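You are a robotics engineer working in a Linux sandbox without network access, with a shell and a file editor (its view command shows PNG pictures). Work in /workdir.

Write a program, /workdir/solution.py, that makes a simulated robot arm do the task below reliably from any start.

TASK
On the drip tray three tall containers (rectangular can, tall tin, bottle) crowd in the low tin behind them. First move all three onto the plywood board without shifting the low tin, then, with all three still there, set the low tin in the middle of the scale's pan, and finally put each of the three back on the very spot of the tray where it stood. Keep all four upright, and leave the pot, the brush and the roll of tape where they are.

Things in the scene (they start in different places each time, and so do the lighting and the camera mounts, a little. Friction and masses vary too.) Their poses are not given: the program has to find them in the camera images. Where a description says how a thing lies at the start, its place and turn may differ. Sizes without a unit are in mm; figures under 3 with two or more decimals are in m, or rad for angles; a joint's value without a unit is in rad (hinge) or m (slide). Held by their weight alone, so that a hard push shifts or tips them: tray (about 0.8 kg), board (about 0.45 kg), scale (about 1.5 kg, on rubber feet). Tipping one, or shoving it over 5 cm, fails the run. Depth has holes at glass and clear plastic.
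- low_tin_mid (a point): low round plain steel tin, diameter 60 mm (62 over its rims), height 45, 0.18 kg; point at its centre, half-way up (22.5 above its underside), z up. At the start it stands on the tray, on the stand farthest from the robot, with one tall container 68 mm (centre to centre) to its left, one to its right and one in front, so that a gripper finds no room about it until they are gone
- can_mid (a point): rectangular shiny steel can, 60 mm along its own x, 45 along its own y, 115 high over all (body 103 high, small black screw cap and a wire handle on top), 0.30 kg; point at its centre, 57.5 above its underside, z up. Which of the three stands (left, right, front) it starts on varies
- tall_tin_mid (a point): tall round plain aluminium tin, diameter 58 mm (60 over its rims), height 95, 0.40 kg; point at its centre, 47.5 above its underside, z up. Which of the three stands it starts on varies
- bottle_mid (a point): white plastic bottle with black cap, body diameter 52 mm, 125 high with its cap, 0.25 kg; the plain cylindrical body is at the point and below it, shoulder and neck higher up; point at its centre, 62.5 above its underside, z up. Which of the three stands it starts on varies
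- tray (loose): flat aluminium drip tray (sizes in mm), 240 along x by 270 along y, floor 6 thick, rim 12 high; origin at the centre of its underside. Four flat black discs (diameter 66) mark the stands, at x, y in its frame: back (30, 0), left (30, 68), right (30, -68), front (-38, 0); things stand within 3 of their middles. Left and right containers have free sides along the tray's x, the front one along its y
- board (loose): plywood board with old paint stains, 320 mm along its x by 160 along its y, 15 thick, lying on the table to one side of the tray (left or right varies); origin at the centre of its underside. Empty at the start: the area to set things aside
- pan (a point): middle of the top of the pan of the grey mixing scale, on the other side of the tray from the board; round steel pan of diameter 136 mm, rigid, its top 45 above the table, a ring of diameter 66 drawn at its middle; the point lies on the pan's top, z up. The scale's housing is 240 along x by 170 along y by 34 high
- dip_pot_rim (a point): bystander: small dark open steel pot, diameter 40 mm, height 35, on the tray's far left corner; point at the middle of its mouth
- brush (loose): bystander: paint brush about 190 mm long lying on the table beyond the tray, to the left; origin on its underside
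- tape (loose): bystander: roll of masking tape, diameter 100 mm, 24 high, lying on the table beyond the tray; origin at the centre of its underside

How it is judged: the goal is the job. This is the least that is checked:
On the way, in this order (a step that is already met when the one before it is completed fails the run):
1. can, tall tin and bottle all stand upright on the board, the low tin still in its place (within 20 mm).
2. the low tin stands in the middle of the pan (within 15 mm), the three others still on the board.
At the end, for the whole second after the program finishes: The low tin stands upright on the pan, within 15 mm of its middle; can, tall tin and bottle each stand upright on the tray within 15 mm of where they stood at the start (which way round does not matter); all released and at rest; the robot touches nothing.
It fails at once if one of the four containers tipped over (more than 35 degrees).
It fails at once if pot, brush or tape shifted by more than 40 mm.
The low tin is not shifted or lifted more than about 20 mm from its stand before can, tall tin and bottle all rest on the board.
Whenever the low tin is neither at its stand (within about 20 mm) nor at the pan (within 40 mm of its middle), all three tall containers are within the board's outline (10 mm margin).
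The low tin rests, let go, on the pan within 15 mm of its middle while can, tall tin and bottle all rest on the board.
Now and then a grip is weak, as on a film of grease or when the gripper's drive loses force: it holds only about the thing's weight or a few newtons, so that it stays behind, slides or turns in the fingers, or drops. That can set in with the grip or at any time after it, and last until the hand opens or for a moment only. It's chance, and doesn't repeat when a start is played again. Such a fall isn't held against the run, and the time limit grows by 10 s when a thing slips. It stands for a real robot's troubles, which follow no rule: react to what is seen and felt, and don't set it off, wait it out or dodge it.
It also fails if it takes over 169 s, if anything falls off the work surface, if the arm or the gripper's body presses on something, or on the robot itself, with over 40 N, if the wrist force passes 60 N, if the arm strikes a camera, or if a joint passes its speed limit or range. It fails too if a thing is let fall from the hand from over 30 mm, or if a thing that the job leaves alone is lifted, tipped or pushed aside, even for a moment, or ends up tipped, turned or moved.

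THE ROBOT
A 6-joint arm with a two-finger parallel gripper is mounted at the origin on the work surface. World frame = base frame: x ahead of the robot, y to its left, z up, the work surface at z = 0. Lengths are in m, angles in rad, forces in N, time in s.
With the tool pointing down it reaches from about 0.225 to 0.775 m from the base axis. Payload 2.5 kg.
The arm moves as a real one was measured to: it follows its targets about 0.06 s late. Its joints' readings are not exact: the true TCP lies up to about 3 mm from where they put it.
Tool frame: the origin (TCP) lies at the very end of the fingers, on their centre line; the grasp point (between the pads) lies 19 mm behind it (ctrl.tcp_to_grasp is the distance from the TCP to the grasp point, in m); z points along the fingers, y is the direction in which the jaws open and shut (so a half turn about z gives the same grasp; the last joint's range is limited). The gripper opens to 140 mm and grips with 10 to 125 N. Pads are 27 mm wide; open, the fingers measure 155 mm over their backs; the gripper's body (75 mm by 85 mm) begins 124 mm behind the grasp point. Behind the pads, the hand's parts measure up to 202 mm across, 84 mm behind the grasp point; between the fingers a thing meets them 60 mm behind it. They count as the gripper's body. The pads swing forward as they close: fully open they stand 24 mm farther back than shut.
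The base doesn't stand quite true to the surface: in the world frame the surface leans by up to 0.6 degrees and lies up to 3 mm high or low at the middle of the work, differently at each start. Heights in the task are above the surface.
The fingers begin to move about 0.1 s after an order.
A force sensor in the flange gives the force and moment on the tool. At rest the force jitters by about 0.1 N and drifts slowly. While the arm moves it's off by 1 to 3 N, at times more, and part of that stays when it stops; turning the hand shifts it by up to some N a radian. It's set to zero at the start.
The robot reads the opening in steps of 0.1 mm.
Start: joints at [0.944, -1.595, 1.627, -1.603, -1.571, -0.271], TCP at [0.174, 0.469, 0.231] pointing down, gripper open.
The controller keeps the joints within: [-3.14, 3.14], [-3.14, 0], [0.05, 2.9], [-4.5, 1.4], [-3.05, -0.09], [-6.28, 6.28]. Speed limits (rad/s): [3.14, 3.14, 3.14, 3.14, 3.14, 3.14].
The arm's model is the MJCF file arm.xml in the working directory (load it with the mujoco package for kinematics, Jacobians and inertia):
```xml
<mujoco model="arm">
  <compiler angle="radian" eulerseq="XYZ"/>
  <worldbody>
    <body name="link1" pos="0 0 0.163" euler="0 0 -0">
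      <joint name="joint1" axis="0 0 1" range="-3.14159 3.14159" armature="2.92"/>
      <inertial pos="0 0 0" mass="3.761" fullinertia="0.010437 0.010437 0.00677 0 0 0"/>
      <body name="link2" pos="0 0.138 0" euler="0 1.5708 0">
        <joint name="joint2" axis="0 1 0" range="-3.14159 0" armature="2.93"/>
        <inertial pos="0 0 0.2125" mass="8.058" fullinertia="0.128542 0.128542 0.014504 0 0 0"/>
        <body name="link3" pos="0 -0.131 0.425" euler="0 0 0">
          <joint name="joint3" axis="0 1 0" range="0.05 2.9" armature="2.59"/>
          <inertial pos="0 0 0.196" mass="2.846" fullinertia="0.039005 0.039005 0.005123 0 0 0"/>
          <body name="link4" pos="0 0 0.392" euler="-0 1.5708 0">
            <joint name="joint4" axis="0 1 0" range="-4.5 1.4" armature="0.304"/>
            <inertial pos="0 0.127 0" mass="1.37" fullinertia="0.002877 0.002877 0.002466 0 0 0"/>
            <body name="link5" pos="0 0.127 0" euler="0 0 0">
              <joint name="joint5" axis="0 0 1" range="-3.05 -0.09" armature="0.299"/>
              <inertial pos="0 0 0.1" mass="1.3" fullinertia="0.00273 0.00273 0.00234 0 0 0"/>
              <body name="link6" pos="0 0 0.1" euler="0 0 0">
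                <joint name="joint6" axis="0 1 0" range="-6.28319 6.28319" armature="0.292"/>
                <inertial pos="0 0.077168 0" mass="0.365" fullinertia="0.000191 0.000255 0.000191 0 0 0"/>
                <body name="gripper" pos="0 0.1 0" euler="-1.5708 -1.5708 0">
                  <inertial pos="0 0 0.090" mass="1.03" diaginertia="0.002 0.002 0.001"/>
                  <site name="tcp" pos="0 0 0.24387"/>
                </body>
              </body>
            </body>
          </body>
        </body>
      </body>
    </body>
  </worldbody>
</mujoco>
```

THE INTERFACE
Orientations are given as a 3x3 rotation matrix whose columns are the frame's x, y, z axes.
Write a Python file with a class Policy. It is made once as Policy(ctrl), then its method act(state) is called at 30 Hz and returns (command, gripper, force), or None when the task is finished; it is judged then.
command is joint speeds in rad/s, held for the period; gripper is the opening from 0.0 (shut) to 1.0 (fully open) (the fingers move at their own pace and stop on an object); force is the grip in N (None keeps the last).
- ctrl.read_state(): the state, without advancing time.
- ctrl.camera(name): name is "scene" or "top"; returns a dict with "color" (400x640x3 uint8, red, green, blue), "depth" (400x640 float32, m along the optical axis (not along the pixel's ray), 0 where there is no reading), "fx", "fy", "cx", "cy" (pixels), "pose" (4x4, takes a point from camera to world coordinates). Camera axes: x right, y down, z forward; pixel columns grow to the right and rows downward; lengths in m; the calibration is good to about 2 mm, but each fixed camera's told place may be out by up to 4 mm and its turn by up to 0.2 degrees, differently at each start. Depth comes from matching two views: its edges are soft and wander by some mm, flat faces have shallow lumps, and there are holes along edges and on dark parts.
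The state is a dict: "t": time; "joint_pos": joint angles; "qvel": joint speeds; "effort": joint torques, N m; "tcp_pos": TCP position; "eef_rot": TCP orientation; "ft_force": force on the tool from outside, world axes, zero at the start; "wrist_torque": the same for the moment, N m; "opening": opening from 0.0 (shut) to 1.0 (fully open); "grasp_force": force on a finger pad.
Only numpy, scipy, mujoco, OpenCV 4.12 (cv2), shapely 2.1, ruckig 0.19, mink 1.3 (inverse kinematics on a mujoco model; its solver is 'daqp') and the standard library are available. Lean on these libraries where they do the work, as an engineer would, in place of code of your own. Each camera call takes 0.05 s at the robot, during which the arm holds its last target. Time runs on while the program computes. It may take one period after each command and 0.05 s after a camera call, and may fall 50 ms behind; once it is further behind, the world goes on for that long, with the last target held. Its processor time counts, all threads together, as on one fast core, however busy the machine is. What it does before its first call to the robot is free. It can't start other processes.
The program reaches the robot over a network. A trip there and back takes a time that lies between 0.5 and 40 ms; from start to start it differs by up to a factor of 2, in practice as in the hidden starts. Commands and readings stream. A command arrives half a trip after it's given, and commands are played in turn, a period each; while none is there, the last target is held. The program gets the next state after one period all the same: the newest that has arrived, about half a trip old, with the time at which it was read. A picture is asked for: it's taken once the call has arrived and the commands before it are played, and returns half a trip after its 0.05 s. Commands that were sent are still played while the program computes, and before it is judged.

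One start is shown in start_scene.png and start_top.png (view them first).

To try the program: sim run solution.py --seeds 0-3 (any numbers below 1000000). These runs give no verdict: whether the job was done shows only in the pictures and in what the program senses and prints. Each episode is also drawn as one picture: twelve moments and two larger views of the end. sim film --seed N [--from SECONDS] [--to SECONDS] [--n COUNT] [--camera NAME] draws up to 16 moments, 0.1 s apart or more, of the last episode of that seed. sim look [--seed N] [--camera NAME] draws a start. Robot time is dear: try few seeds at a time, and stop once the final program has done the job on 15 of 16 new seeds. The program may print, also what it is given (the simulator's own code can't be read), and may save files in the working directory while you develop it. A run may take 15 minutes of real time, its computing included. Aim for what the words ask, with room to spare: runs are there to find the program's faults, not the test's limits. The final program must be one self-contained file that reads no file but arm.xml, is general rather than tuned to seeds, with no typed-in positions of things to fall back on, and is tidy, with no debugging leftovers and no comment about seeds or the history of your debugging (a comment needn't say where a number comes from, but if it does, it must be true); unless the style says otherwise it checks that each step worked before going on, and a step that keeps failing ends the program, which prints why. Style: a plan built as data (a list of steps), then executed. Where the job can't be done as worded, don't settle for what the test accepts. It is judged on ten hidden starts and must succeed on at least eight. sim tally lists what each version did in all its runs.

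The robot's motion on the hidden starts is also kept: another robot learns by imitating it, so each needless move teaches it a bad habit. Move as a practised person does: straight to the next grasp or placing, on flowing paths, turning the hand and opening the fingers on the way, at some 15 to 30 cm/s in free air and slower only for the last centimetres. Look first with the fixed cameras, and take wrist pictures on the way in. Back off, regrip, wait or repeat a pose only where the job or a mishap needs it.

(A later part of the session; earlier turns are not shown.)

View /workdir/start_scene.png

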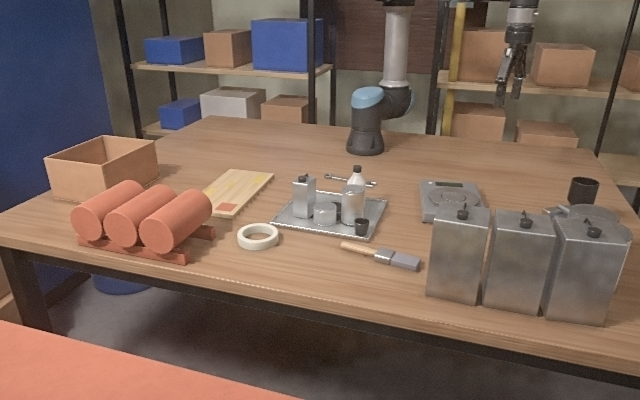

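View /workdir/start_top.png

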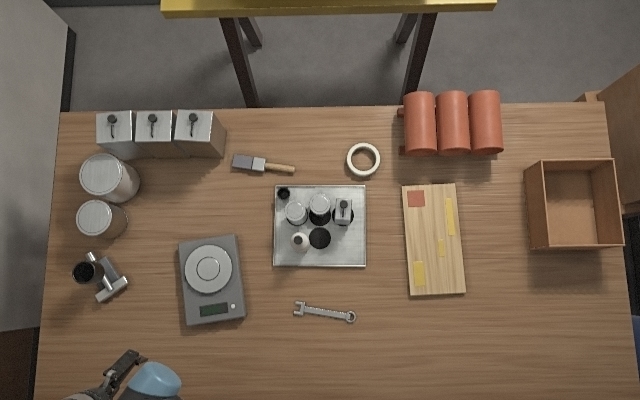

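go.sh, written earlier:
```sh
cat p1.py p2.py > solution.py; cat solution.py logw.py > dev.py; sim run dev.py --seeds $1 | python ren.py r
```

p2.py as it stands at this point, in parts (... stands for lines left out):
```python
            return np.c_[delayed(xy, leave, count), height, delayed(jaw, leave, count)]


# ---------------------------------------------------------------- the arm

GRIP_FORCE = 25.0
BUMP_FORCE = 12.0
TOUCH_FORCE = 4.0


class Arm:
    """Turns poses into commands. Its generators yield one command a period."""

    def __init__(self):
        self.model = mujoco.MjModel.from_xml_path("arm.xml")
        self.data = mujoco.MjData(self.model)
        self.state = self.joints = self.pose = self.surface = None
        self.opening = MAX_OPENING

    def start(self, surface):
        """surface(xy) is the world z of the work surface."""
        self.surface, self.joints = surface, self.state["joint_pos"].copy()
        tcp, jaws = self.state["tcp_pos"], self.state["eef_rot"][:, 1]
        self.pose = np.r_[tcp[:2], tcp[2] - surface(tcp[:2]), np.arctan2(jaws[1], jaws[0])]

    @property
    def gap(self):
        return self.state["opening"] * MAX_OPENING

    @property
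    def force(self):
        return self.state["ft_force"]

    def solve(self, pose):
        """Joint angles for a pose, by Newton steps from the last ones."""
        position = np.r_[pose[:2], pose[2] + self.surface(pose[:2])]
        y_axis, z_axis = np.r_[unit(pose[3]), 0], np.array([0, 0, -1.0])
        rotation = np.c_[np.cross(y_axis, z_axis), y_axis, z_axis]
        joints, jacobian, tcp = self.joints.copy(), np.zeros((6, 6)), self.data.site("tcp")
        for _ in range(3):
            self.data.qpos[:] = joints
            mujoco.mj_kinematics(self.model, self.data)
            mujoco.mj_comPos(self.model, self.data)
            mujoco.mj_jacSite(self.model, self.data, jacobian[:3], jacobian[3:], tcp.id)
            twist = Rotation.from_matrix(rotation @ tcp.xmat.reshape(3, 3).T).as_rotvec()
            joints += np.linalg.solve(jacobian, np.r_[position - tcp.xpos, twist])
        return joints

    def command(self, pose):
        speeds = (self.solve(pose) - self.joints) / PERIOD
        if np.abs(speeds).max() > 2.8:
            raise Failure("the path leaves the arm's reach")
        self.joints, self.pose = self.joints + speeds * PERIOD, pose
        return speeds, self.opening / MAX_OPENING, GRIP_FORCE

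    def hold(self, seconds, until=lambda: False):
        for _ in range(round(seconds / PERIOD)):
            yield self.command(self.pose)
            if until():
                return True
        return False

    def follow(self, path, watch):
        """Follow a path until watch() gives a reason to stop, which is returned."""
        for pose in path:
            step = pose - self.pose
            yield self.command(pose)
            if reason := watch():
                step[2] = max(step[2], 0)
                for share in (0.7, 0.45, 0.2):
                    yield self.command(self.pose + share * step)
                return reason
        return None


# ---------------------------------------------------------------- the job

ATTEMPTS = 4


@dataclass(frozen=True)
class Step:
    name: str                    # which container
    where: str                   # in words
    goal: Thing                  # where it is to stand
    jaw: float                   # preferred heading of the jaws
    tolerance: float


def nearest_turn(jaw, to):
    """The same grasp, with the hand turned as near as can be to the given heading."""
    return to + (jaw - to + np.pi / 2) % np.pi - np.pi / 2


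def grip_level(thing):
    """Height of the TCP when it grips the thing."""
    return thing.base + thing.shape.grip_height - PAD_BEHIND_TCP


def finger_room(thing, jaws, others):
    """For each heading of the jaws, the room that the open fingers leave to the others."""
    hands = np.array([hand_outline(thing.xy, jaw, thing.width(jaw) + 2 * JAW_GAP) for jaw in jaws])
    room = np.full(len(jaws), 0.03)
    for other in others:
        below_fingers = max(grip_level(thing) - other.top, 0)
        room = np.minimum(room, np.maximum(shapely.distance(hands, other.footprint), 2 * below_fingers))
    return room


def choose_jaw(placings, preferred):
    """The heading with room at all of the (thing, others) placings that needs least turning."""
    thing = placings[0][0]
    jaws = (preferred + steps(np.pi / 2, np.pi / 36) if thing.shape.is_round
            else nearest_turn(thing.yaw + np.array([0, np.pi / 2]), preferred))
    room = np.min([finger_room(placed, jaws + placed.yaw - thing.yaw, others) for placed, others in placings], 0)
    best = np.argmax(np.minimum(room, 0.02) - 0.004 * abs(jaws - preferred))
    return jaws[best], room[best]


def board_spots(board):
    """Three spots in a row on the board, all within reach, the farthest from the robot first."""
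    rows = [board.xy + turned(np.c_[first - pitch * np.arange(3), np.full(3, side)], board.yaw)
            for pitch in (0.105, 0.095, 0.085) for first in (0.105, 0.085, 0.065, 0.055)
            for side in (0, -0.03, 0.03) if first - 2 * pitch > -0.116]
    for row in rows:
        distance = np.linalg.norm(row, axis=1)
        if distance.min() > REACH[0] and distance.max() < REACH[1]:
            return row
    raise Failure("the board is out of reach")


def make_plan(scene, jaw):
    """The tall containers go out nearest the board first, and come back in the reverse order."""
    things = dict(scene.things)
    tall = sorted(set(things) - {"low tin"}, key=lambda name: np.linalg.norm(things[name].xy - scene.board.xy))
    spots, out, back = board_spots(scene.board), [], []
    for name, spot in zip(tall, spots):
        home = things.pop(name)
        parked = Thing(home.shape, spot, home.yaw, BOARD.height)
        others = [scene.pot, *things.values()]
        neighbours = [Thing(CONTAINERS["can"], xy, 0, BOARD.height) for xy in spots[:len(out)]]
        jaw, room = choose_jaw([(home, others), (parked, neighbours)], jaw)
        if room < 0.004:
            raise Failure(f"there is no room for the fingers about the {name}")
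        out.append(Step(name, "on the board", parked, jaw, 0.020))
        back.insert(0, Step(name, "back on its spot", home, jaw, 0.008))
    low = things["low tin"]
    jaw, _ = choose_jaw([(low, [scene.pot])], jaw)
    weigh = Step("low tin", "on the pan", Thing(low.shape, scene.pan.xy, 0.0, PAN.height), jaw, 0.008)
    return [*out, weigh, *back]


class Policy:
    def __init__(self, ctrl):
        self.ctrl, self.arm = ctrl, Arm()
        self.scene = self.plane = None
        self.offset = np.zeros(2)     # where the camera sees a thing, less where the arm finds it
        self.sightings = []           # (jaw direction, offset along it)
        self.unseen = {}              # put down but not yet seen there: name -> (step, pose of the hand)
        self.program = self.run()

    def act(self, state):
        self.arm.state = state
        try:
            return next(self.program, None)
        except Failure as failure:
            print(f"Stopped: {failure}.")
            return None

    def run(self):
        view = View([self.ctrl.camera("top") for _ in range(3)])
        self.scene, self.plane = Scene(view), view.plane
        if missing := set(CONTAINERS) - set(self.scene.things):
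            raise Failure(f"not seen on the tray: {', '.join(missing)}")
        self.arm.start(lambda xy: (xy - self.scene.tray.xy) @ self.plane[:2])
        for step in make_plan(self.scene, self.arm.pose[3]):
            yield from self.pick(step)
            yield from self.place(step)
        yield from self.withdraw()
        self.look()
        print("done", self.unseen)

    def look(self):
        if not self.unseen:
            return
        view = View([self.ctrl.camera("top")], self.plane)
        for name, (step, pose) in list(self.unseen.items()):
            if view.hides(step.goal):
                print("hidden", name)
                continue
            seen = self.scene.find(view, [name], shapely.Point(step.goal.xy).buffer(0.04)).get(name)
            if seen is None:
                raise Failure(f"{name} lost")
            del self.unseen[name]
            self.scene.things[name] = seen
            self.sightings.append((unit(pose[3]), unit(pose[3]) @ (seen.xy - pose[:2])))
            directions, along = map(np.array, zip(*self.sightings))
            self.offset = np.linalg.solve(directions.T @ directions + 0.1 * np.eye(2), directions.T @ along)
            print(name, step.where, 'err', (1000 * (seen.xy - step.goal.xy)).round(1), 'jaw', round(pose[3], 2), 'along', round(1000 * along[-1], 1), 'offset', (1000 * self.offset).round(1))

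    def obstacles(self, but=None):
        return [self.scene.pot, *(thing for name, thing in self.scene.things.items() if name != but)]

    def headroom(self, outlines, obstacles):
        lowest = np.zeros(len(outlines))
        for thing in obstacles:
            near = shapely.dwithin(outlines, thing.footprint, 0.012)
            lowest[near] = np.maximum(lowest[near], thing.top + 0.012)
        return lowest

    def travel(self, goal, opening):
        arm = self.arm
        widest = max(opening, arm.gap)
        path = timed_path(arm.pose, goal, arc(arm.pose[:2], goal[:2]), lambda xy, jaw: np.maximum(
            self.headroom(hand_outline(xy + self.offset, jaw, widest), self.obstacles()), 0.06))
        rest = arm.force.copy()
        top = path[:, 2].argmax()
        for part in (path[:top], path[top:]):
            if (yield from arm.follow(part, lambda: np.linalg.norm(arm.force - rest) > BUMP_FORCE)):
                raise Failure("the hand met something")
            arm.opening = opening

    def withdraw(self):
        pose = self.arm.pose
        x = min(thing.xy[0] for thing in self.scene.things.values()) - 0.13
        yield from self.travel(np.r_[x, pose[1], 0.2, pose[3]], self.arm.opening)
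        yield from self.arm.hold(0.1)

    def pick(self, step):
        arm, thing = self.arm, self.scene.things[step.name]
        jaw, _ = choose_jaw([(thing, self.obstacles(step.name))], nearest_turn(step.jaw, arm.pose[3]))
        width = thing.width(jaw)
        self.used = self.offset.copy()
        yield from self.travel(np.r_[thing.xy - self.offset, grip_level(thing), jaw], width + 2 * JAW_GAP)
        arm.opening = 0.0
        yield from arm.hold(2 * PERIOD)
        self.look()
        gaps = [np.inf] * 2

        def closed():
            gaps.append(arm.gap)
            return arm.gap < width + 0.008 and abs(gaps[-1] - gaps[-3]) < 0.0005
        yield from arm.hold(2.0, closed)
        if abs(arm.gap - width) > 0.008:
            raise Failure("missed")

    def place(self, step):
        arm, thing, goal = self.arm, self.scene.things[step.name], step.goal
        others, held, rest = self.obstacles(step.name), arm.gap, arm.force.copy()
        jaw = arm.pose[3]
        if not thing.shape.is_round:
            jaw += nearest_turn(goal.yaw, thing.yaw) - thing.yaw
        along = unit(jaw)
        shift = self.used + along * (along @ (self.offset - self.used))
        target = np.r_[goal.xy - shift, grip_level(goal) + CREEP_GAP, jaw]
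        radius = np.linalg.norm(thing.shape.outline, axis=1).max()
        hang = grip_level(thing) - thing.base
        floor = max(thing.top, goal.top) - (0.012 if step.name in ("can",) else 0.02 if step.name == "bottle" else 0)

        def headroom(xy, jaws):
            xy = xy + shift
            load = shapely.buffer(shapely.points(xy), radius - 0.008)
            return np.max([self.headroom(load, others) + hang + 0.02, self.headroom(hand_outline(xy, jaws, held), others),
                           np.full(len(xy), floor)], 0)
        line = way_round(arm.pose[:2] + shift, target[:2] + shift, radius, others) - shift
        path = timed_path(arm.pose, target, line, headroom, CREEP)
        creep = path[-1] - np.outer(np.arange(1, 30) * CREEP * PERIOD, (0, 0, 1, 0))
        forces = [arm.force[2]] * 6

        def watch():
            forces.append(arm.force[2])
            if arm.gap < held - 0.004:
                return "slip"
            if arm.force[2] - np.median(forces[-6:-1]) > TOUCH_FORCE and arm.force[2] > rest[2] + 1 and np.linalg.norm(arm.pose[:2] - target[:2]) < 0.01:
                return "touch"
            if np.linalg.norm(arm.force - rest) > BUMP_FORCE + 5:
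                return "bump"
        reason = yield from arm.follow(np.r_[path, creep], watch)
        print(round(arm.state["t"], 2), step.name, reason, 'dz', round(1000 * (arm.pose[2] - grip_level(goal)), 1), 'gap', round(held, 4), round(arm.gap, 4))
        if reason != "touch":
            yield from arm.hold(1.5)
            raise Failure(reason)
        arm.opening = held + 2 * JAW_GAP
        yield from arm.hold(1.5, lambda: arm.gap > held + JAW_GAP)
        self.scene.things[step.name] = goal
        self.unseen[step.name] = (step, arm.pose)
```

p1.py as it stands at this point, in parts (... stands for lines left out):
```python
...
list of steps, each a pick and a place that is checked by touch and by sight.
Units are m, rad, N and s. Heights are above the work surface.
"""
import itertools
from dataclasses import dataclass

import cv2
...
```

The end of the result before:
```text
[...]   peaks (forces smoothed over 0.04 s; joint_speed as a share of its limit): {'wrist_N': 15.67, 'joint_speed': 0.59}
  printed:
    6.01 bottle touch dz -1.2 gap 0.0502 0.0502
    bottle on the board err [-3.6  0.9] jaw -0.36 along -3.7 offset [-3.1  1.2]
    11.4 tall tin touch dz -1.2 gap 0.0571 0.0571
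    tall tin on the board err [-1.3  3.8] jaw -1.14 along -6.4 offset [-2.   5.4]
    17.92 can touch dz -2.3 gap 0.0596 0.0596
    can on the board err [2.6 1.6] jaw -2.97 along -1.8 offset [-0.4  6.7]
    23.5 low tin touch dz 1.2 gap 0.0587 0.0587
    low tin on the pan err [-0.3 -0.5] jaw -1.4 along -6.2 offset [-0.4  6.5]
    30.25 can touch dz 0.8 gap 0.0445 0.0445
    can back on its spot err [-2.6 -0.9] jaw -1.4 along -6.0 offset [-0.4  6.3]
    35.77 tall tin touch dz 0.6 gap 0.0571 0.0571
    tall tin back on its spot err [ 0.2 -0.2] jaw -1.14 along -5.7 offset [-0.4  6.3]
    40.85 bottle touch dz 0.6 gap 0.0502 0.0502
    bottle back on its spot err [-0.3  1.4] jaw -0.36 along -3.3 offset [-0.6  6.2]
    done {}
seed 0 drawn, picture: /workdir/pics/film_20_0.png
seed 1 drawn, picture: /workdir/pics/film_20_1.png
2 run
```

```bash
cd /workdir; python -c "import matplotlib" ; cat > plot.py <<'E'
import pickle,sys,numpy as np,cv2
L=pickle.load(open(f'data/r{sys.argv[1]}.pkl','rb'))['log'];L=[l for l in L if l['pose'] is not None]
t=np.array([l['t'] for l in L]);a=float(sys.argv[2]) if len(sys.argv)>2 else 0;b=float(sys.argv[3]) if len(sys.argv)>3 else t[-1]
g=lambda k:np.array([l[k] for l in L])
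P=g('tcp_pos');v=np.linalg.norm(np.gradient(P,t,axis=0),axis=1)
pan=[('F xyz',g('ft_force'),-8,12,2),('z, speed',np.c_[P[:,2],g('pose')[:,2],v],0,.4,.05),('gap mm, grasp N',np.c_[g('opening')*140,g('grasp_force')],0,100,10),('torque',g('wrist_torque'),-.6,.6,.2)]
W,H=1800,300;out=[]
for n,Y,lo,hi,st in pan:
    im=np.full((H,W,3),255,'u1');X=lambda t:(t-a)/(b-a)*W;Z=lambda y:H-(y-lo)/(hi-lo)*H
    for y in np.arange(lo,hi,st):cv2.line(im,(0,int(Z(y))),(W,int(Z(y))),(220,)*3);cv2.putText(im,'%.2f'%y,(0,int(Z(y))),0,.4,(0,0,0))
    for x in np.arange(int(a),b,1):cv2.line(im,(int(X(x)),0),(int(X(x)),H),(220,)*3);cv2.putText(im,'%d'%x,(int(X(x)),H-3),0,.4,(0,0,0))
    for i in range(Y.shape[1]):cv2.polylines(im,[np.c_[X(t),Z(Y[:,i])].astype('i4')],False,[(0,0,255),(0,160,0),(255,0,0)][i],1,cv2.LINE_AA)
    cv2.putText(im,n,(60,15),0,.5,(0,0,0));out.append(im)
cv2.imwrite(sys.argv[4] if len(sys.argv)>4 else '/tmp/p.png',np.vstack(out))
E
python plot.py 1 0 25; python plot.py 0 0 10 /tmp/q.png
```

View /tmp/p.png

View /tmp/q.png

View /workdir/pics/film_20_0.png

```text
Traceback (most recent call last):
  File "<string>", line 1, in <module>
    import matplotlib
ModuleNotFoundError: No module named 'matplotlib'
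```

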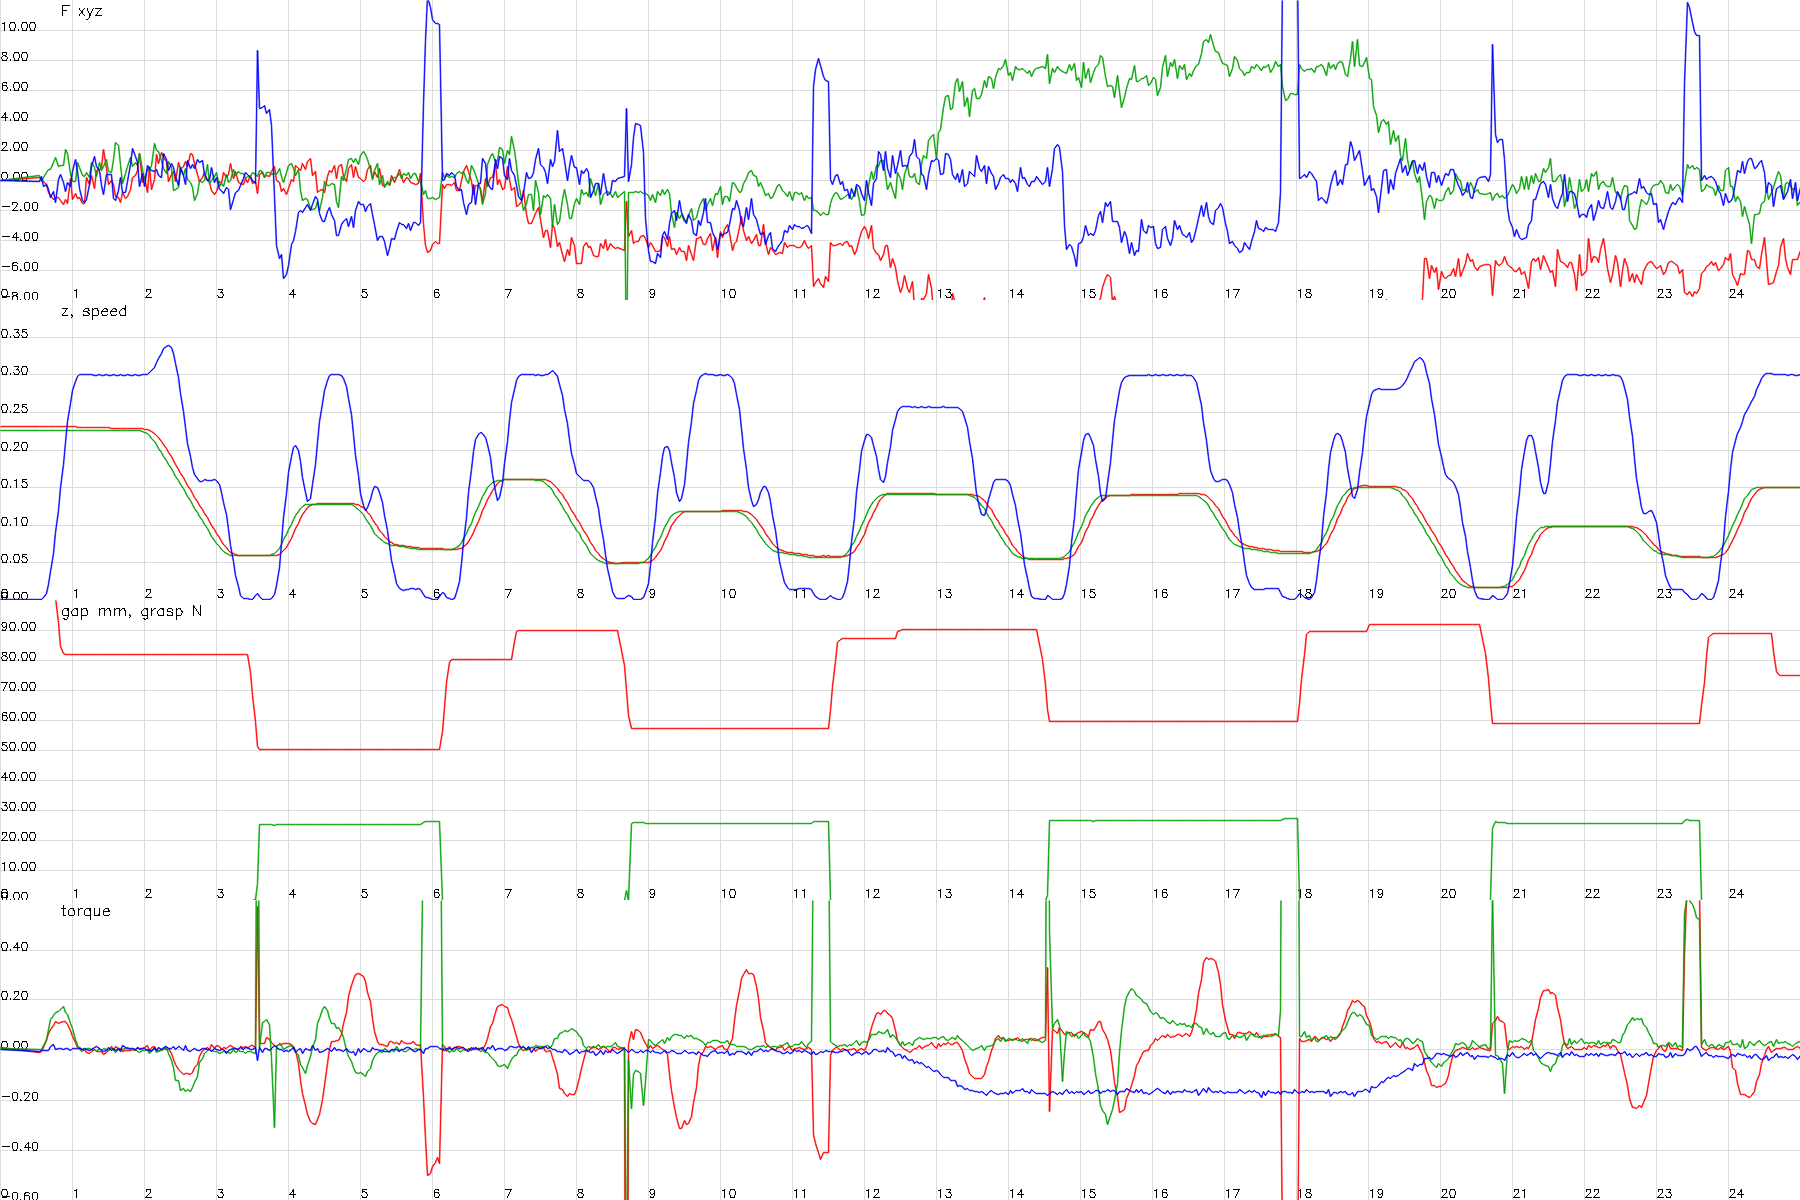

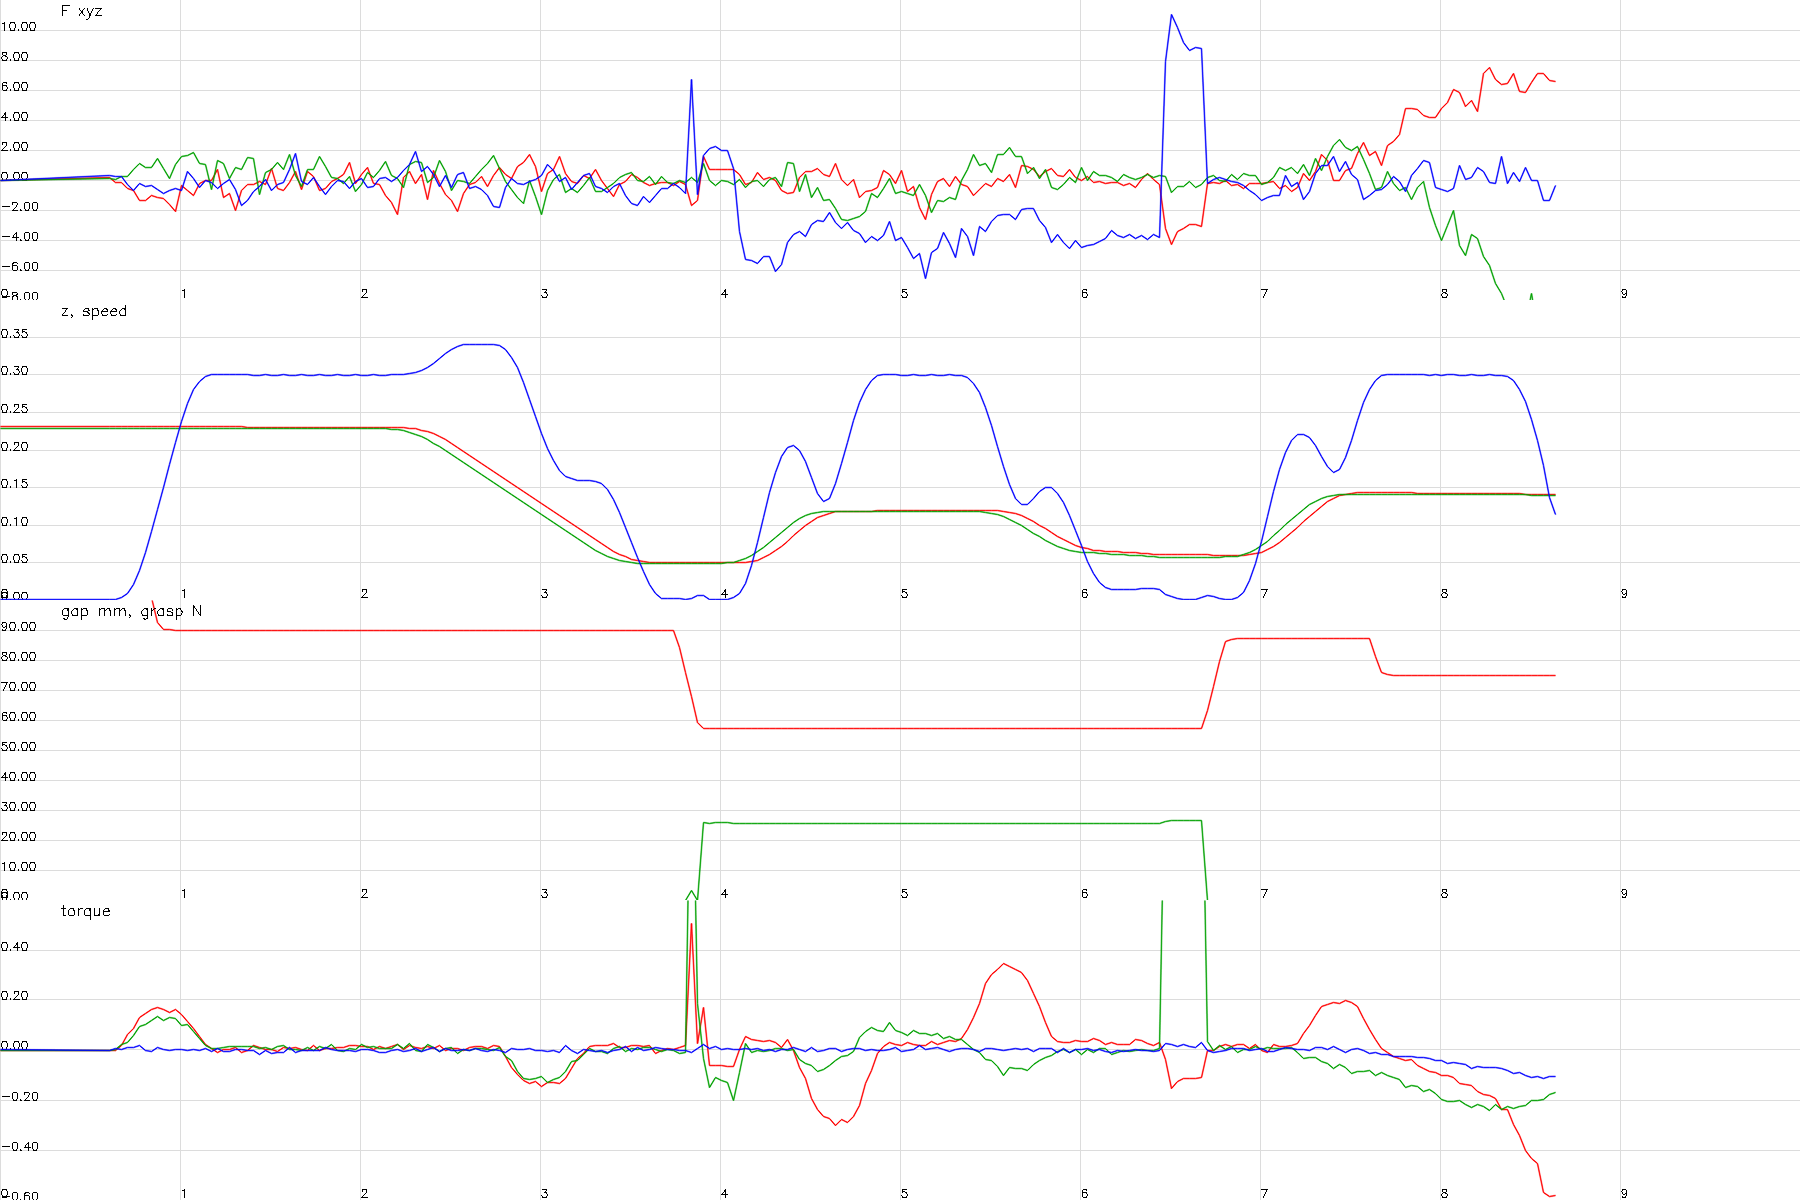

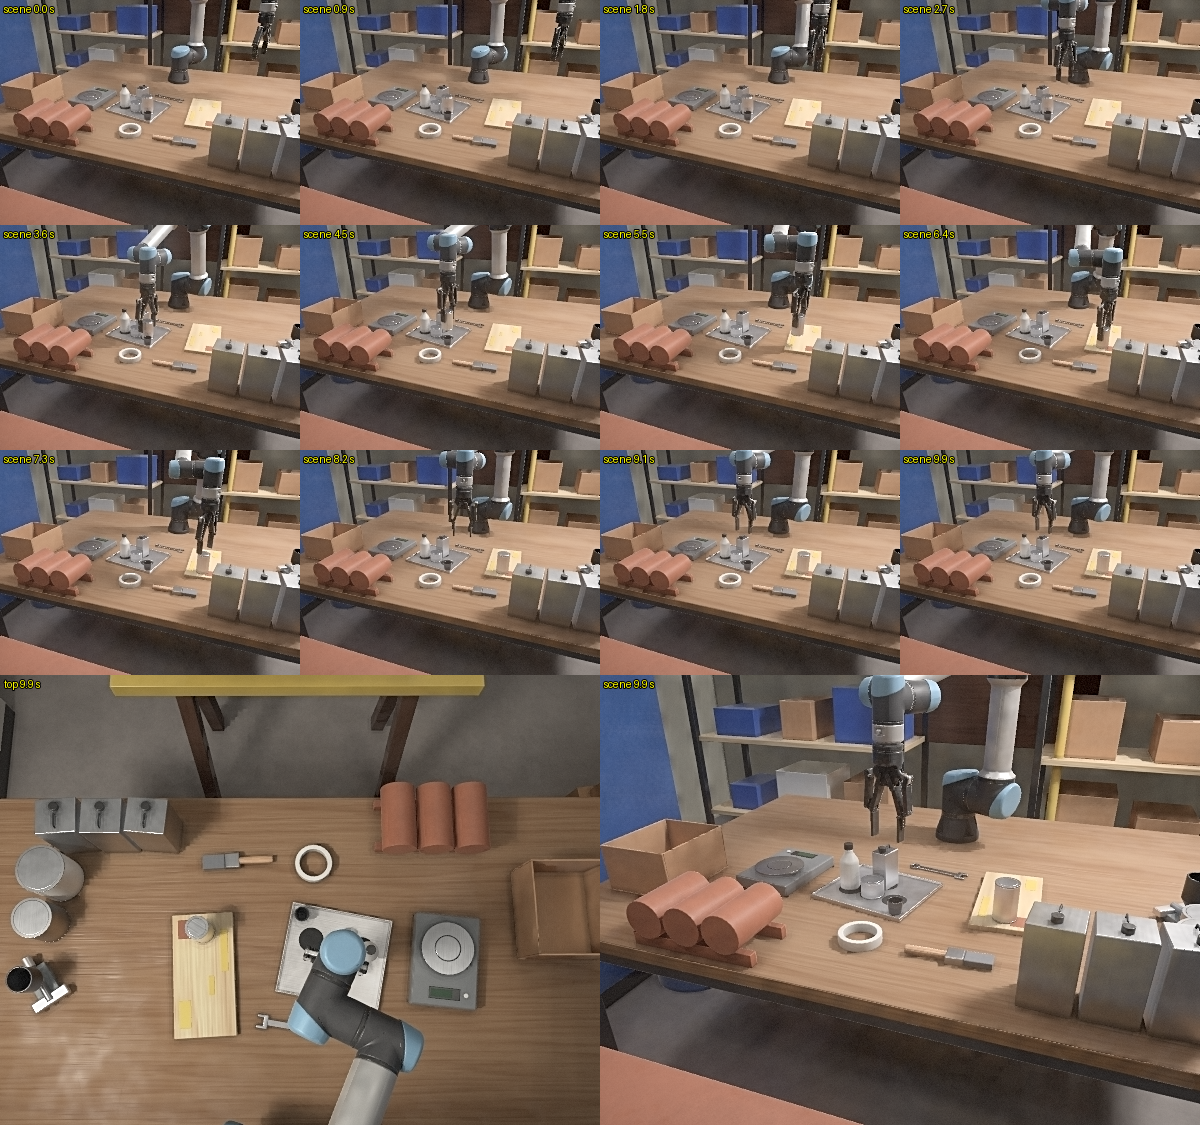

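```bash
cd /workdir; python - <<'E'
s=open('p2.py').read()
s=s[:s.index('# ---------------------------------------------------------------- the arm')]+'''# ---------------------------------------------------------------- the arm

GRIP_FORCE = 25.0
CLOSING_SPEED = 0.10
BUMP_FORCE = 9.0
TOUCH_FORCE = 4.0


class Arm:
    """Turns poses into commands. Its generators yield one command a period."""

    def __init__(self):
        self.model = mujoco.MjModel.from_xml_path("arm.xml")
        self.data = mujoco.MjData(self.model)
        self.state = self.joints = self.pose = self.surface = None
        self.opening = MAX_OPENING
        self.forces = collections.deque(maxlen=10)

    def sense(self, state):
        self.state = state
        self.forces.append(state["ft_force"])

    def start(self, surface):
        """surface(xy) is the world z of the work surface."""
        self.surface, self.joints = surface, self.state["joint_pos"].copy()
        tcp, jaws = self.state["tcp_pos"], self.state["eef_rot"][:, 1]
        self.pose = np.r_[tcp[:2], tcp[2] - surface(tcp[:2]), np.arctan2(jaws[1], jaws[0])]

    @property
    def gap(self):
        return self.state["opening"] * MAX_OPENING

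    @property
    def jolt(self):
        """Force on the hand against that of a moment ago, which leaves out the sensor's drift."""
        return self.forces[-1] - np.median(self.forces, 0)

    def bumped(self):
        return np.linalg.norm(self.jolt) > BUMP_FORCE

    def solve(self, pose):
        """Joint angles for a pose, by Newton steps from the last ones."""
        position = np.r_[pose[:2], pose[2] + self.surface(pose[:2])]
        y_axis, z_axis = np.r_[unit(pose[3]), 0], np.array([0, 0, -1.0])
        rotation = np.c_[np.cross(y_axis, z_axis), y_axis, z_axis]
        joints, jacobian, tcp = self.joints.copy(), np.zeros((6, 6)), self.data.site("tcp")
        for _ in range(3):
            self.data.qpos[:] = joints
            mujoco.mj_kinematics(self.model, self.data)
            mujoco.mj_comPos(self.model, self.data)
            mujoco.mj_jacSite(self.model, self.data, jacobian[:3], jacobian[3:], tcp.id)
            twist = Rotation.from_matrix(rotation @ tcp.xmat.reshape(3, 3).T).as_rotvec()
            joints += np.linalg.solve(jacobian, np.r_[position - tcp.xpos, twist])
        return joints

    def command(self, pose):
        speeds = (self.solve(pose) - self.joints) / PERIOD
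        if np.abs(speeds).max() > 2.8:
            raise Failure("the path leaves the arm's reach")
        self.joints, self.pose = self.joints + speeds * PERIOD, pose
        return speeds, self.opening / MAX_OPENING, GRIP_FORCE

    def hold(self, seconds, until=lambda: False):
        for _ in range(round(seconds / PERIOD)):
            yield self.command(self.pose)
            if until():
                return

    def follow(self, path, watch):
        """Follow a path until watch() gives a reason to stop, which is returned."""
        for pose in path:
            step = pose - self.pose
            yield self.command(pose)
            if reason := watch():
                step[2] = max(step[2], 0)
                if np.linalg.norm(step) > 0.001:
                    for share in (0.75, 0.5, 0.25):
                        yield self.command(self.pose + share * step)
                return reason
        return None

    def close(self, width):
        """Close gently on something of about this width, then squeeze."""
        while self.opening > width - 0.004:
            self.opening -= CLOSING_SPEED * PERIOD
            yield self.command(self.pose)
        self.opening = 0.0
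        yield self.command(self.pose)

    def open(self, opening):
        self.opening = min(opening, MAX_OPENING)
        yield from self.hold(1.0, lambda: self.gap > self.opening - JAW_GAP)
        self.forces.clear()


# ---------------------------------------------------------------- the plan

@dataclass(frozen=True, eq=False)
class Step:
    """Pick up a container and stand it at its goal."""
    name: str
    where: str
    goal: Thing
    tolerance: float

    def is_met(self, thing):
        return np.linalg.norm(thing.xy - self.goal.xy) < self.tolerance


def board_spots(scene):
    """Three staggered spots on the board, all within reach, the farthest from the robot first."""
    board = scene.board
    inward = np.sign(turned(scene.tray.xy - board.xy, -board.yaw)[1])
    for first, last in ((0.095, -0.095), (0.080, -0.105), (0.060, -0.112), (0.040, -0.112), (0.112, -0.060)):
        local = np.c_[np.linspace(first, last, 3), 0.028 * inward * np.array([1, -1, 1])]
        spots = board.xy + turned(local, board.yaw)
        distance = np.linalg.norm(spots, axis=1)
        if distance.min() > REACH[0] and distance.max() < REACH[1]:
            return spots
    raise Failure("the board is out of reach")


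def make_plan(scene):
    """The tall containers go out nearest the board first, and come back in the reverse order."""
    tall = sorted(set(CONTAINERS) - {"low tin"},
                  key=lambda name: np.linalg.norm(scene.things[name].xy - scene.board.xy))
    out = [Step(name, "on the board", replace(scene.things[name], xy=spot, base=BOARD.height), 0.015)
           for name, spot in zip(tall, board_spots(scene))]
    weigh = Step("low tin", "on the pan", Thing(CONTAINERS["low tin"], scene.pan.xy, base=PAN.height), 0.009)
    back = [Step(name, "back on its spot", scene.things[name], 0.009) for name in reversed(tall)]
    return [*out, weigh, *back]


def nearest_turn(jaw, to):
    """The same grasp, with the hand turned as near as can be to the given heading."""
    return to + (jaw - to + np.pi / 2) % np.pi - np.pi / 2


def grip_level(thing):
    """Height of the TCP when it grips the thing."""
    return thing.base + thing.shape.grip_height - PAD_BEHIND_TCP


def finger_room(thing, jaws, others):
    """For each heading of the jaws, the room that the open fingers leave to the others."""
    hands = [hand_outline(thing.xy, jaw, thing.width(jaw) + 2 * JAW_GAP) for jaw in jaws]
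    return np.min([np.maximum(shapely.distance(hands, other.footprint), grip_level(thing) - other.top)
                   for other in others], 0)


def choose_jaws(thing, goal, others, present):
    """Headings of the jaws at the pick and at the place: with room at both, and little turning."""
    if thing.shape.is_round:
        jaws, turn = present + steps(np.pi / 2, np.pi / 36), 0.0
    else:
        jaws = nearest_turn(thing.yaw + np.array([0, np.pi / 2]), present)
        turn = nearest_turn(goal.yaw, thing.yaw) - thing.yaw
    room = np.minimum(finger_room(thing, jaws, others), finger_room(goal, jaws + turn, others))
    best = np.argmax(np.minimum(room, 0.015) - 0.003 * abs(jaws - present))
    if room[best] <= 0:
        raise Failure("there is no room for the fingers")
    print("room", round(room[best], 4))
    jaw = jaws[best] - np.pi * np.trunc(jaws[best] / (1.25 * np.pi))    # keeps the last joint in range
    return jaw, jaw + turn


def headroom(outlines, obstacles):
    """For each outline, the height at which it clears the obstacles near it."""
    return np.max([np.where(shapely.dwithin(outlines, thing.footprint, 0.012), thing.top + 0.012, 0)
                   for thing in obstacles], 0)


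# ---------------------------------------------------------------- the job

ATTEMPTS = 4


class Policy:
    def __init__(self, ctrl):
        self.ctrl, self.arm = ctrl, Arm()
        self.scene = self.plane = None
        self.offset = np.zeros(2)     # where the camera sees a thing, less where the arm finds it
        self.sightings = []           # (direction, the offset measured along it)
        self.unseen = {}              # step -> pose of the hand, for things let go but not yet seen
        self.program = self.run()

    def act(self, state):
        self.arm.sense(state)
        try:
            return next(self.program, None)
        except Failure as failure:
            print(f"Stopped: {failure}.")
            return None

    def run(self):
        view = self.view(3)
        self.scene, self.plane = Scene(view), view.plane
        if missing := set(CONTAINERS) - set(self.scene.things):
            raise Failure(f"not seen on the tray: {', '.join(missing)}")
        self.arm.start(lambda xy: (xy - self.scene.tray.xy) @ self.plane[:2])
        yield from self.execute(make_plan(self.scene))
        print("Done: the low tin is on the pan and the others are back on their spots.")

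    def execute(self, plan):
        """Do the steps in turn. After a mishap, look at everything and redo what is not in place."""
        todo, standing, mishaps = list(plan), {}, collections.Counter()
        while todo or self.unseen:
            try:
                if todo:
                    standing.pop(todo[0].name, None) if False else None
                    yield from self.move(todo[0])
                    standing[todo[0].name] = todo[0]
                    del todo[0]
                else:
                    yield from self.withdraw()
                    self.check_placings()
                    if self.unseen:
                        raise Mishap("the arm hides the last container")
            except Mishap as mishap:
                step = todo[0] if todo else plan[-1]
                print(f"{step.name} {step.where}: {mishap}", self.arm.state["t"])
                mishaps[step] += 1
                if mishaps[step] == ATTEMPTS:
                    raise Failure(f"could not get the {step.name} {step.where}") from mishap
                yield from self.survey()
                things = self.scene.things
                if todo and step.is_met(things[step.name]):
                    standing[step.name] = todo.pop(0)
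                todo[:0] = [done for name, done in standing.items()
                            if not done.is_met(things[name]) and not (todo and todo[0].name == name)]

    def view(self, frames):
        return View([self.ctrl.camera("top") for _ in range(frames)], self.plane)

    def check_placings(self):
        """Confirm by sight what has been put down, and learn the camera's offset from it."""
        view = self.view(1) if self.unseen else None
        for step, pose in list(self.unseen.items()):
            if view.hides(step.goal):
                print("hidden", step.name)
                continue
            del self.unseen[step]
            seen = self.scene.find(view, [step.name], shapely.Point(step.goal.xy).buffer(0.03)).get(step.name)
            if seen is None:
                raise Mishap(f"the {step.name} is not seen {step.where}")
            self.scene.things[step.name] = seen
            self.learn_offset(seen, pose)
            print(step.name, step.where, 'err', (1000 * (seen.xy - step.goal.xy)).round(1), 'jaw', round(pose[3], 2), 'offset', (1000 * self.offset).round(1))
            if not step.is_met(seen):
                raise Mishap(f"the {step.name} is not quite {step.where}")

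    def learn_offset(self, seen, pose):
        """The jaws centred the thing, so along their travel it stands exactly where the hand was."""
        direction = unit(pose[3])
        along = direction @ (seen.xy - pose[:2])
        if abs(along) < 0.015:
            self.sightings.append((direction, along))
            directions, alongs = map(np.array, zip(*self.sightings))
            self.offset = np.linalg.solve(directions.T @ directions + 0.1 * np.eye(2), directions.T @ alongs)

    def survey(self):
        """Take the arm out of the way and find all the containers afresh."""
        yield from self.arm.open(max(self.arm.gap, 0.06) + 2 * JAW_GAP)
        yield from self.withdraw()
        self.unseen.clear()
        area = shapely.MultiPolygon([self.scene.tray.footprint, self.scene.board.footprint,
                                     self.scene.scale.footprint]).convex_hull.buffer(0.03)
        found = self.scene.find(self.view(3), list(CONTAINERS), area)
        if missing := set(CONTAINERS) - set(found):
            raise Failure(f"not seen standing upright: {', '.join(missing)}")
        self.scene.things = found
        print({n: t.xy.round(3) for n, t in found.items()})

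    def obstacles(self, but=None):
        return [self.scene.pot, *(thing for name, thing in self.scene.things.items() if name != but)]

    def travel(self, goal, opening):
        """Take the empty hand over everything to a pose, setting its opening once it is up."""
        arm, widest = self.arm, max(opening, self.arm.opening)

        def lowest(xy, jaws):
            return np.maximum(headroom(hand_outline(xy + self.offset, jaws, widest), self.obstacles()), 0.06)

        path = timed_path(arm.pose, goal, arc(arm.pose[:2], goal[:2]), lowest)
        for part in np.split(path, [path[:, 2].argmax()]):
            if (yield from arm.follow(part, arm.bumped)):
                raise Mishap("the hand met something")
            arm.opening = opening

    def withdraw(self):
        pose = self.arm.pose
        x = min(thing.xy[0] for thing in self.scene.things.values()) - 0.13
        yield from self.travel(np.r_[x, pose[1], 0.2, pose[3]], self.arm.opening)
        yield from self.arm.hold(0.1)

    def move(self, step):
        thing, others = self.scene.things[step.name], self.obstacles(but=step.name)
        pick_jaw, place_jaw = choose_jaws(thing, step.goal, others, self.arm.pose[3])
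        yield from self.pick(thing, pick_jaw)
        yield from self.place(step, thing, place_jaw)

    def pick(self, thing, jaw):
        arm, width = self.arm, thing.width(jaw)
        yield from self.travel(np.r_[thing.xy - self.offset, grip_level(thing), jaw], width + 2 * JAW_GAP)
        yield from arm.close(width)
        self.check_placings()
        yield from arm.hold(0.6, lambda: arm.state["grasp_force"] > 0.8 * GRIP_FORCE)
        if abs(arm.gap - width) > 0.007:
            raise Mishap("the fingers did not close on it")
        if arm.state["grasp_force"] < 0.8 * GRIP_FORCE:
            raise Mishap("the grip is weak")

    def place(self, step, thing, jaw):
        arm, goal, held, others = self.arm, step.goal, self.arm.gap, self.obstacles(but=step.name)
        across = unit(arm.pose[3] + np.pi / 2)
        off_centre = across @ (thing.xy - self.offset - arm.pose[:2])
        shift = self.offset + off_centre * unit(jaw + np.pi / 2)
        target = np.r_[goal.xy - shift, grip_level(goal) + CREEP_GAP, jaw]
        radius = np.linalg.norm(thing.shape.outline, axis=1).max()
        hang = grip_level(thing) - thing.base
        floor = max(thing.top, goal.top) - (0.012 if step.name in ("can",) else 0.02 if step.name == "bottle" else 0)

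        def lowest(xy, jaws):
            load = shapely.buffer(shapely.points(xy + shift), radius - 0.008)
            return np.maximum(np.maximum(headroom(load, others) + hang + 0.02, floor),
                              headroom(hand_outline(xy + shift, jaws, held), others))

        def watch():
            if arm.gap < held - 0.004:
                return "slip"
            if arm.jolt[2] > TOUCH_FORCE and np.linalg.norm(arm.pose[:2] - target[:2]) < PLUMB:
                return "touch"
            return "bump" if arm.bumped() and arm.state["t"] > t0 + 0.5 else None

        t0 = arm.state["t"]
        line = way_round(arm.pose[:2] + shift, goal.xy, radius, others) - shift
        path = timed_path(arm.pose, target, line, lowest, CREEP)
        creep = path[-1] - np.outer(np.arange(1, 30) * CREEP * PERIOD, (0, 0, 1, 0))
        reason = yield from arm.follow(np.r_[path, creep], watch)
        print(round(arm.state["t"], 2), step.name, reason, 'dz', round(1000 * (arm.pose[2] - grip_level(goal)), 1), 'gap', round(held, 4), round(arm.gap, 4))
        if reason != "touch":
            yield from arm.hold(0.6)
            self.scene.things[step.name] = replace(thing, xy=arm.pose[:2] + shift, base=BOARD.height)
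            raise Mishap(reason)
        yield from arm.open(held + 2 * JAW_GAP)
        self.scene.things[step.name] = goal
        self.unseen[step] = arm.pose
'''
open('p2.py','w').write(s)
s=open('p1.py').read()
s=s.replace('import itertools\nfrom dataclasses import dataclass','import collections\nimport itertools\nfrom dataclasses import dataclass, replace')
open('p1.py','w').write(s)
E
bash go.sh 2-7
```

```text
seed 2: ran (45.75 s, 0.5 s of it while the program computed)
  peaks (forces smoothed over 0.04 s; joint_speed as a share of its limit): {'wrist_N': 13.44, 'joint_speed': 0.38}
  printed:
    room 0.018
    6.3 bottle touch dz -0.7 gap 0.0503 0.0503
    room 0.0154
    bottle on the board err [ 5.5 -2.5] jaw -0.36 offset [ 5.1 -1.9]
    11.98 tall tin touch dz -0.2 gap 0.0571 0.0571
    room 0.0254
    tall tin on the board err [0.4 1.6] jaw -1.14 offset [ 5.5 -0.5]
    18.43 can touch dz -0.1 gap 0.0603 0.0603
    room 0.0709
    can on the board err [0.1 1.9] jaw -0.25 offset [ 5.3 -0.6]
    23.88 low tin touch dz 0.2 gap 0.0587 0.0586
    room 0.0242
    low tin on the pan err [ 0.5 -3.2] jaw -0.25 offset [ 5.8 -0.4]
    30.71 can touch dz -0.7 gap 0.0596 0.0596
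    room 0.0261
    can back on its spot err [ 1.1 -0.9] jaw -0.25 offset [ 6.2 -0.2]
    36.89 tall tin touch dz -0.4 gap 0.0571 0.0571
    room 0.0175
    tall tin back on its spot err [ 1.1 -1.1] jaw -0.25 offset [ 6.5 -0.1]
    42.27 bottle touch dz -0.4 gap 0.0502 0.0502
    bottle back on its spot err [0.8 0.4] jaw -0.34 offset [ 6.6 -0.1]
    Done: the low tin is on the pan and the others are back on their spots.
seed 3: ran (47.02 s, 0.53 s of it while the program computed)
  peaks (forces smoothed over 0.04 s; joint_speed as a share of its limit): {'wrist_N': 17.63, 'joint_speed': 0.42}
  printed:
    room 0.014
    6.62 can touch dz 0.2 gap 0.0599 0.0599
    room 0.0167
    can on the board err [-1.4  1.1] jaw 0.08 offset [-1.2 -0.1]
    12.5 tall tin touch dz 0.8 gap 0.0571 0.057
    room 0.0155
    tall tin on the board err [-0.   0.9] jaw 0.96 offset [-1.2  0.7]
    19.05 bottle touch dz 0.3 gap 0.0502 0.0502
    room 0.0391
    bottle on the board err [ 1.2 -1.6] jaw 0.61 offset [-1.2  0.7]
    24.57 low tin touch dz -0.8 gap 0.0586 0.0586
    room 0.0197
    low tin on the pan err [0.1 0.4] jaw 0.61 offset [-1.1  0.7]
    31.43 bottle touch dz -1.4 gap 0.0503 0.0502
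    room 0.0453
    bottle back on its spot err [-1.7  0.7] jaw 0.61 offset [-1.2  0.6]
    37.88 tall tin touch dz -1.4 gap 0.0571 0.057
    room 0.014
    tall tin back on its spot err [ 1.6 -0.3] jaw 0.61 offset [-1.1  0.7]
    43.63 can touch dz -1.2 gap 0.0596 0.0596
    can back on its spot err [ 0.6 -1. ] jaw 0.08 offset [-0.9  0.5]
    Done: the low tin is on the pan and the others are back on their spots.
seed 4: ran (47.25 s, 0.53 s of it while the program computed)
  peaks (forces smoothed over 0.04 s; joint_speed as a share of its limit): {'wrist_N': 16.88, 'joint_speed': 0.42}
  printed:
    room 0.018
    6.63 bottle touch dz -0.2 gap 0.0503 0.0503
    room 0.015
    bottle on the board err [-1.1 -0.6] jaw -0.36 offset [-0.7  0.3]
    12.66 tall tin touch dz -0.2 gap 0.0571 0.0571
    room 0.018
    tall tin on the board err [ 2.8 -1.7] jaw -1.32 offset [-1.4 -2.1]
    19.14 can touch dz -0.8 gap 0.0596 0.0596
    room 0.0712
    can on the board err [1.5 0.2] jaw -0.17 offset [-0.6 -1.8]
    24.91 low tin touch dz -0.8 gap 0.0587 0.0587
    room 0.0248
    low tin on the pan err [-2.9  1. ] jaw -0.17 offset [-1.7 -2.2]
    31.79 can touch dz -0.7 gap 0.0596 0.0596
    room 0.0186
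    can back on its spot err [-0.4  0.7] jaw -0.17 offset [-1.9 -2.2]
    38.04 tall tin touch dz -0.9 gap 0.0573 0.0571
    room 0.018
    tall tin back on its spot err [-0.1  0.8] jaw 0.44 offset [-1.8 -2.1]
    43.52 bottle touch dz -0.4 gap 0.0505 0.0505
    bottle back on its spot err [-1.5  1. ] jaw 0.44 offset [-2.  -2.4]
    Done: the low tin is on the pan and the others are back on their spots.
seed 5: ran (45.07 s, 0.47 s of it while the program computed)
  peaks (forces smoothed over 0.04 s; joint_speed as a share of its limit): {'wrist_N': 14.64, 'joint_speed': 0.32}
  printed:
    room 0.0156
    5.8 tall tin touch dz -0.2 gap 0.0571 0.0571
    room 0.0197
    tall tin on the board err [ 1.9 -0.7] jaw -0.44 offset [ 1.6 -0.8]
    11.52 can touch dz -0.3 gap 0.0461 0.0461
    room 0.0157
    can on the board err [ 1.2 -2.2] jaw -1.78 offset [ 0.9 -2.4]
    17.8 bottle touch dz -0.2 gap 0.0505 0.0503
    room 0.0449
    bottle on the board err [ 1.9 -1.9] jaw -2.83 offset [ 1.6 -2.1]
    23.43 low tin touch dz -0.3 gap 0.0587 0.0587
    room 0.0183
    low tin on the pan err [-0.3  0.5] jaw -2.83 offset [ 1.5 -2.1]
    30.11 bottle touch dz -0.4 gap 0.0503 0.0503
    room 0.0134
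    bottle back on its spot err [-1.3  2.1] jaw -2.91 offset [ 1.3 -2.2]
    36.26 can touch dz -0.7 gap 0.0602 0.0602
    room 0.0169
    can back on its spot err [-0.4  1.9] jaw -3.35 offset [ 1.1 -2. ]
    41.52 tall tin touch dz -0.4 gap 0.0571 0.0571
    tall tin back on its spot err [0.3 0.6] jaw -3.61 offset [ 1.1 -2. ]
    Done: the low tin is on the pan and the others are back on their spots.
seed 6: ran (46.35 s, 0.46 s of it while the program computed)
  peaks (forces smoothed over 0.04 s; joint_speed as a share of its limit): {'wrist_N': 12.85, 'joint_speed': 0.46}
  printed:
    room 0.014
    6.17 can touch dz 0.2 gap 0.0596 0.0596
    room 0.019
    can on the board err [0.4 0.3] jaw 0.04 offset [0.4 0. ]
    11.78 tall tin touch dz 1.3 gap 0.0571 0.0571
    room 0.0161
    tall tin on the board err [-1.6 -0.9] jaw 1.0 offset [ 0.4 -1.6]
    18.1 bottle touch dz 0.8 gap 0.0502 0.0502
    room 0.0418
    bottle on the board err [-0.4 -1.4] jaw 0.39 offset [ 0.  -1.6]
    24.02 low tin touch dz -1.3 gap 0.0587 0.0587
    room 0.0183
    low tin on the pan err [ 1.1 -0.8] jaw 0.39 offset [ 0.2 -1.6]
    31.34 bottle touch dz -1.4 gap 0.0502 0.0502
    room 0.0455
    bottle back on its spot err [-0.7  0.7] jaw 0.39 offset [ 0.1 -1.6]
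    37.52 tall tin touch dz -1.4 gap 0.0573 0.0571
    room 0.014
    tall tin back on its spot err [ 0.8 -1.5] jaw 0.39 offset [ 0.1 -1.6]
    42.98 can touch dz -1.2 gap 0.0596 0.0596
    can back on its spot err [ 1.1 -0.3] jaw 0.04 offset [ 0.5 -2.1]
    Done: the low tin is on the pan and the others are back on their spots.
seed 7: ran (47.37 s, 0.44 s of it while the program computed)
  peaks (forces smoothed over 0.04 s; joint_speed as a share of its limit): {'wrist_N': 11.8, 'joint_speed': 0.38}
  printed:
    room 0.0212
    6.77 tall tin touch dz -0.2 gap 0.0571 0.0571
    room 0.0191
    tall tin on the board err [-0.4  0.6] jaw -0.36 offset [-0.5  0.2]
    12.85 bottle touch dz -0.2 gap 0.0505 0.0505
    room 0.014
    bottle on the board err [0.4 1.1] jaw -1.23 offset [-0.2  1.1]
    19.57 can touch dz -0.3 gap 0.0599 0.0599
    room 0.0714
    can on the board err [-2.1  2.7] jaw -0.21 offset [-1.7  0.4]
    25.06 low tin touch dz 0.2 gap 0.0587 0.0587
    room 0.014
    low tin on the pan err [ 2.7 -1.7] jaw -0.21 offset [-0.6  0.9]
    32.04 can touch dz -0.7 gap 0.0596 0.0596
    room 0.0197
    can back on its spot err [-2.9 -1.5] jaw -0.21 offset [-1.3  0.6]
    38.52 bottle touch dz -0.4 gap 0.05 0.05
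    room 0.0375
    bottle back on its spot err [-0.1 -3.8] jaw -0.21 offset [-1.2  0.7]
    44.14 tall tin touch dz -0.4 gap 0.0571 0.0571
    tall tin back on its spot err [ 2.2 -0.6] jaw -0.21 offset [-0.8  0.8]
    Done: the low tin is on the pan and the others are back on their spots.
seed 2 drawn, picture: /workdir/pics/film_26_2.png
seed 3 drawn, picture: /workdir/pics/film_26_3.png
seed 4 drawn, picture: /workdir/pics/film_26_4.png
seed 5 drawn, picture: /workdir/pics/film_26_5.png
seed 6 drawn, picture: /workdir/pics/film_26_6.png
seed 7 drawn, picture: /workdir/pics/film_26_7.png
6 run
```

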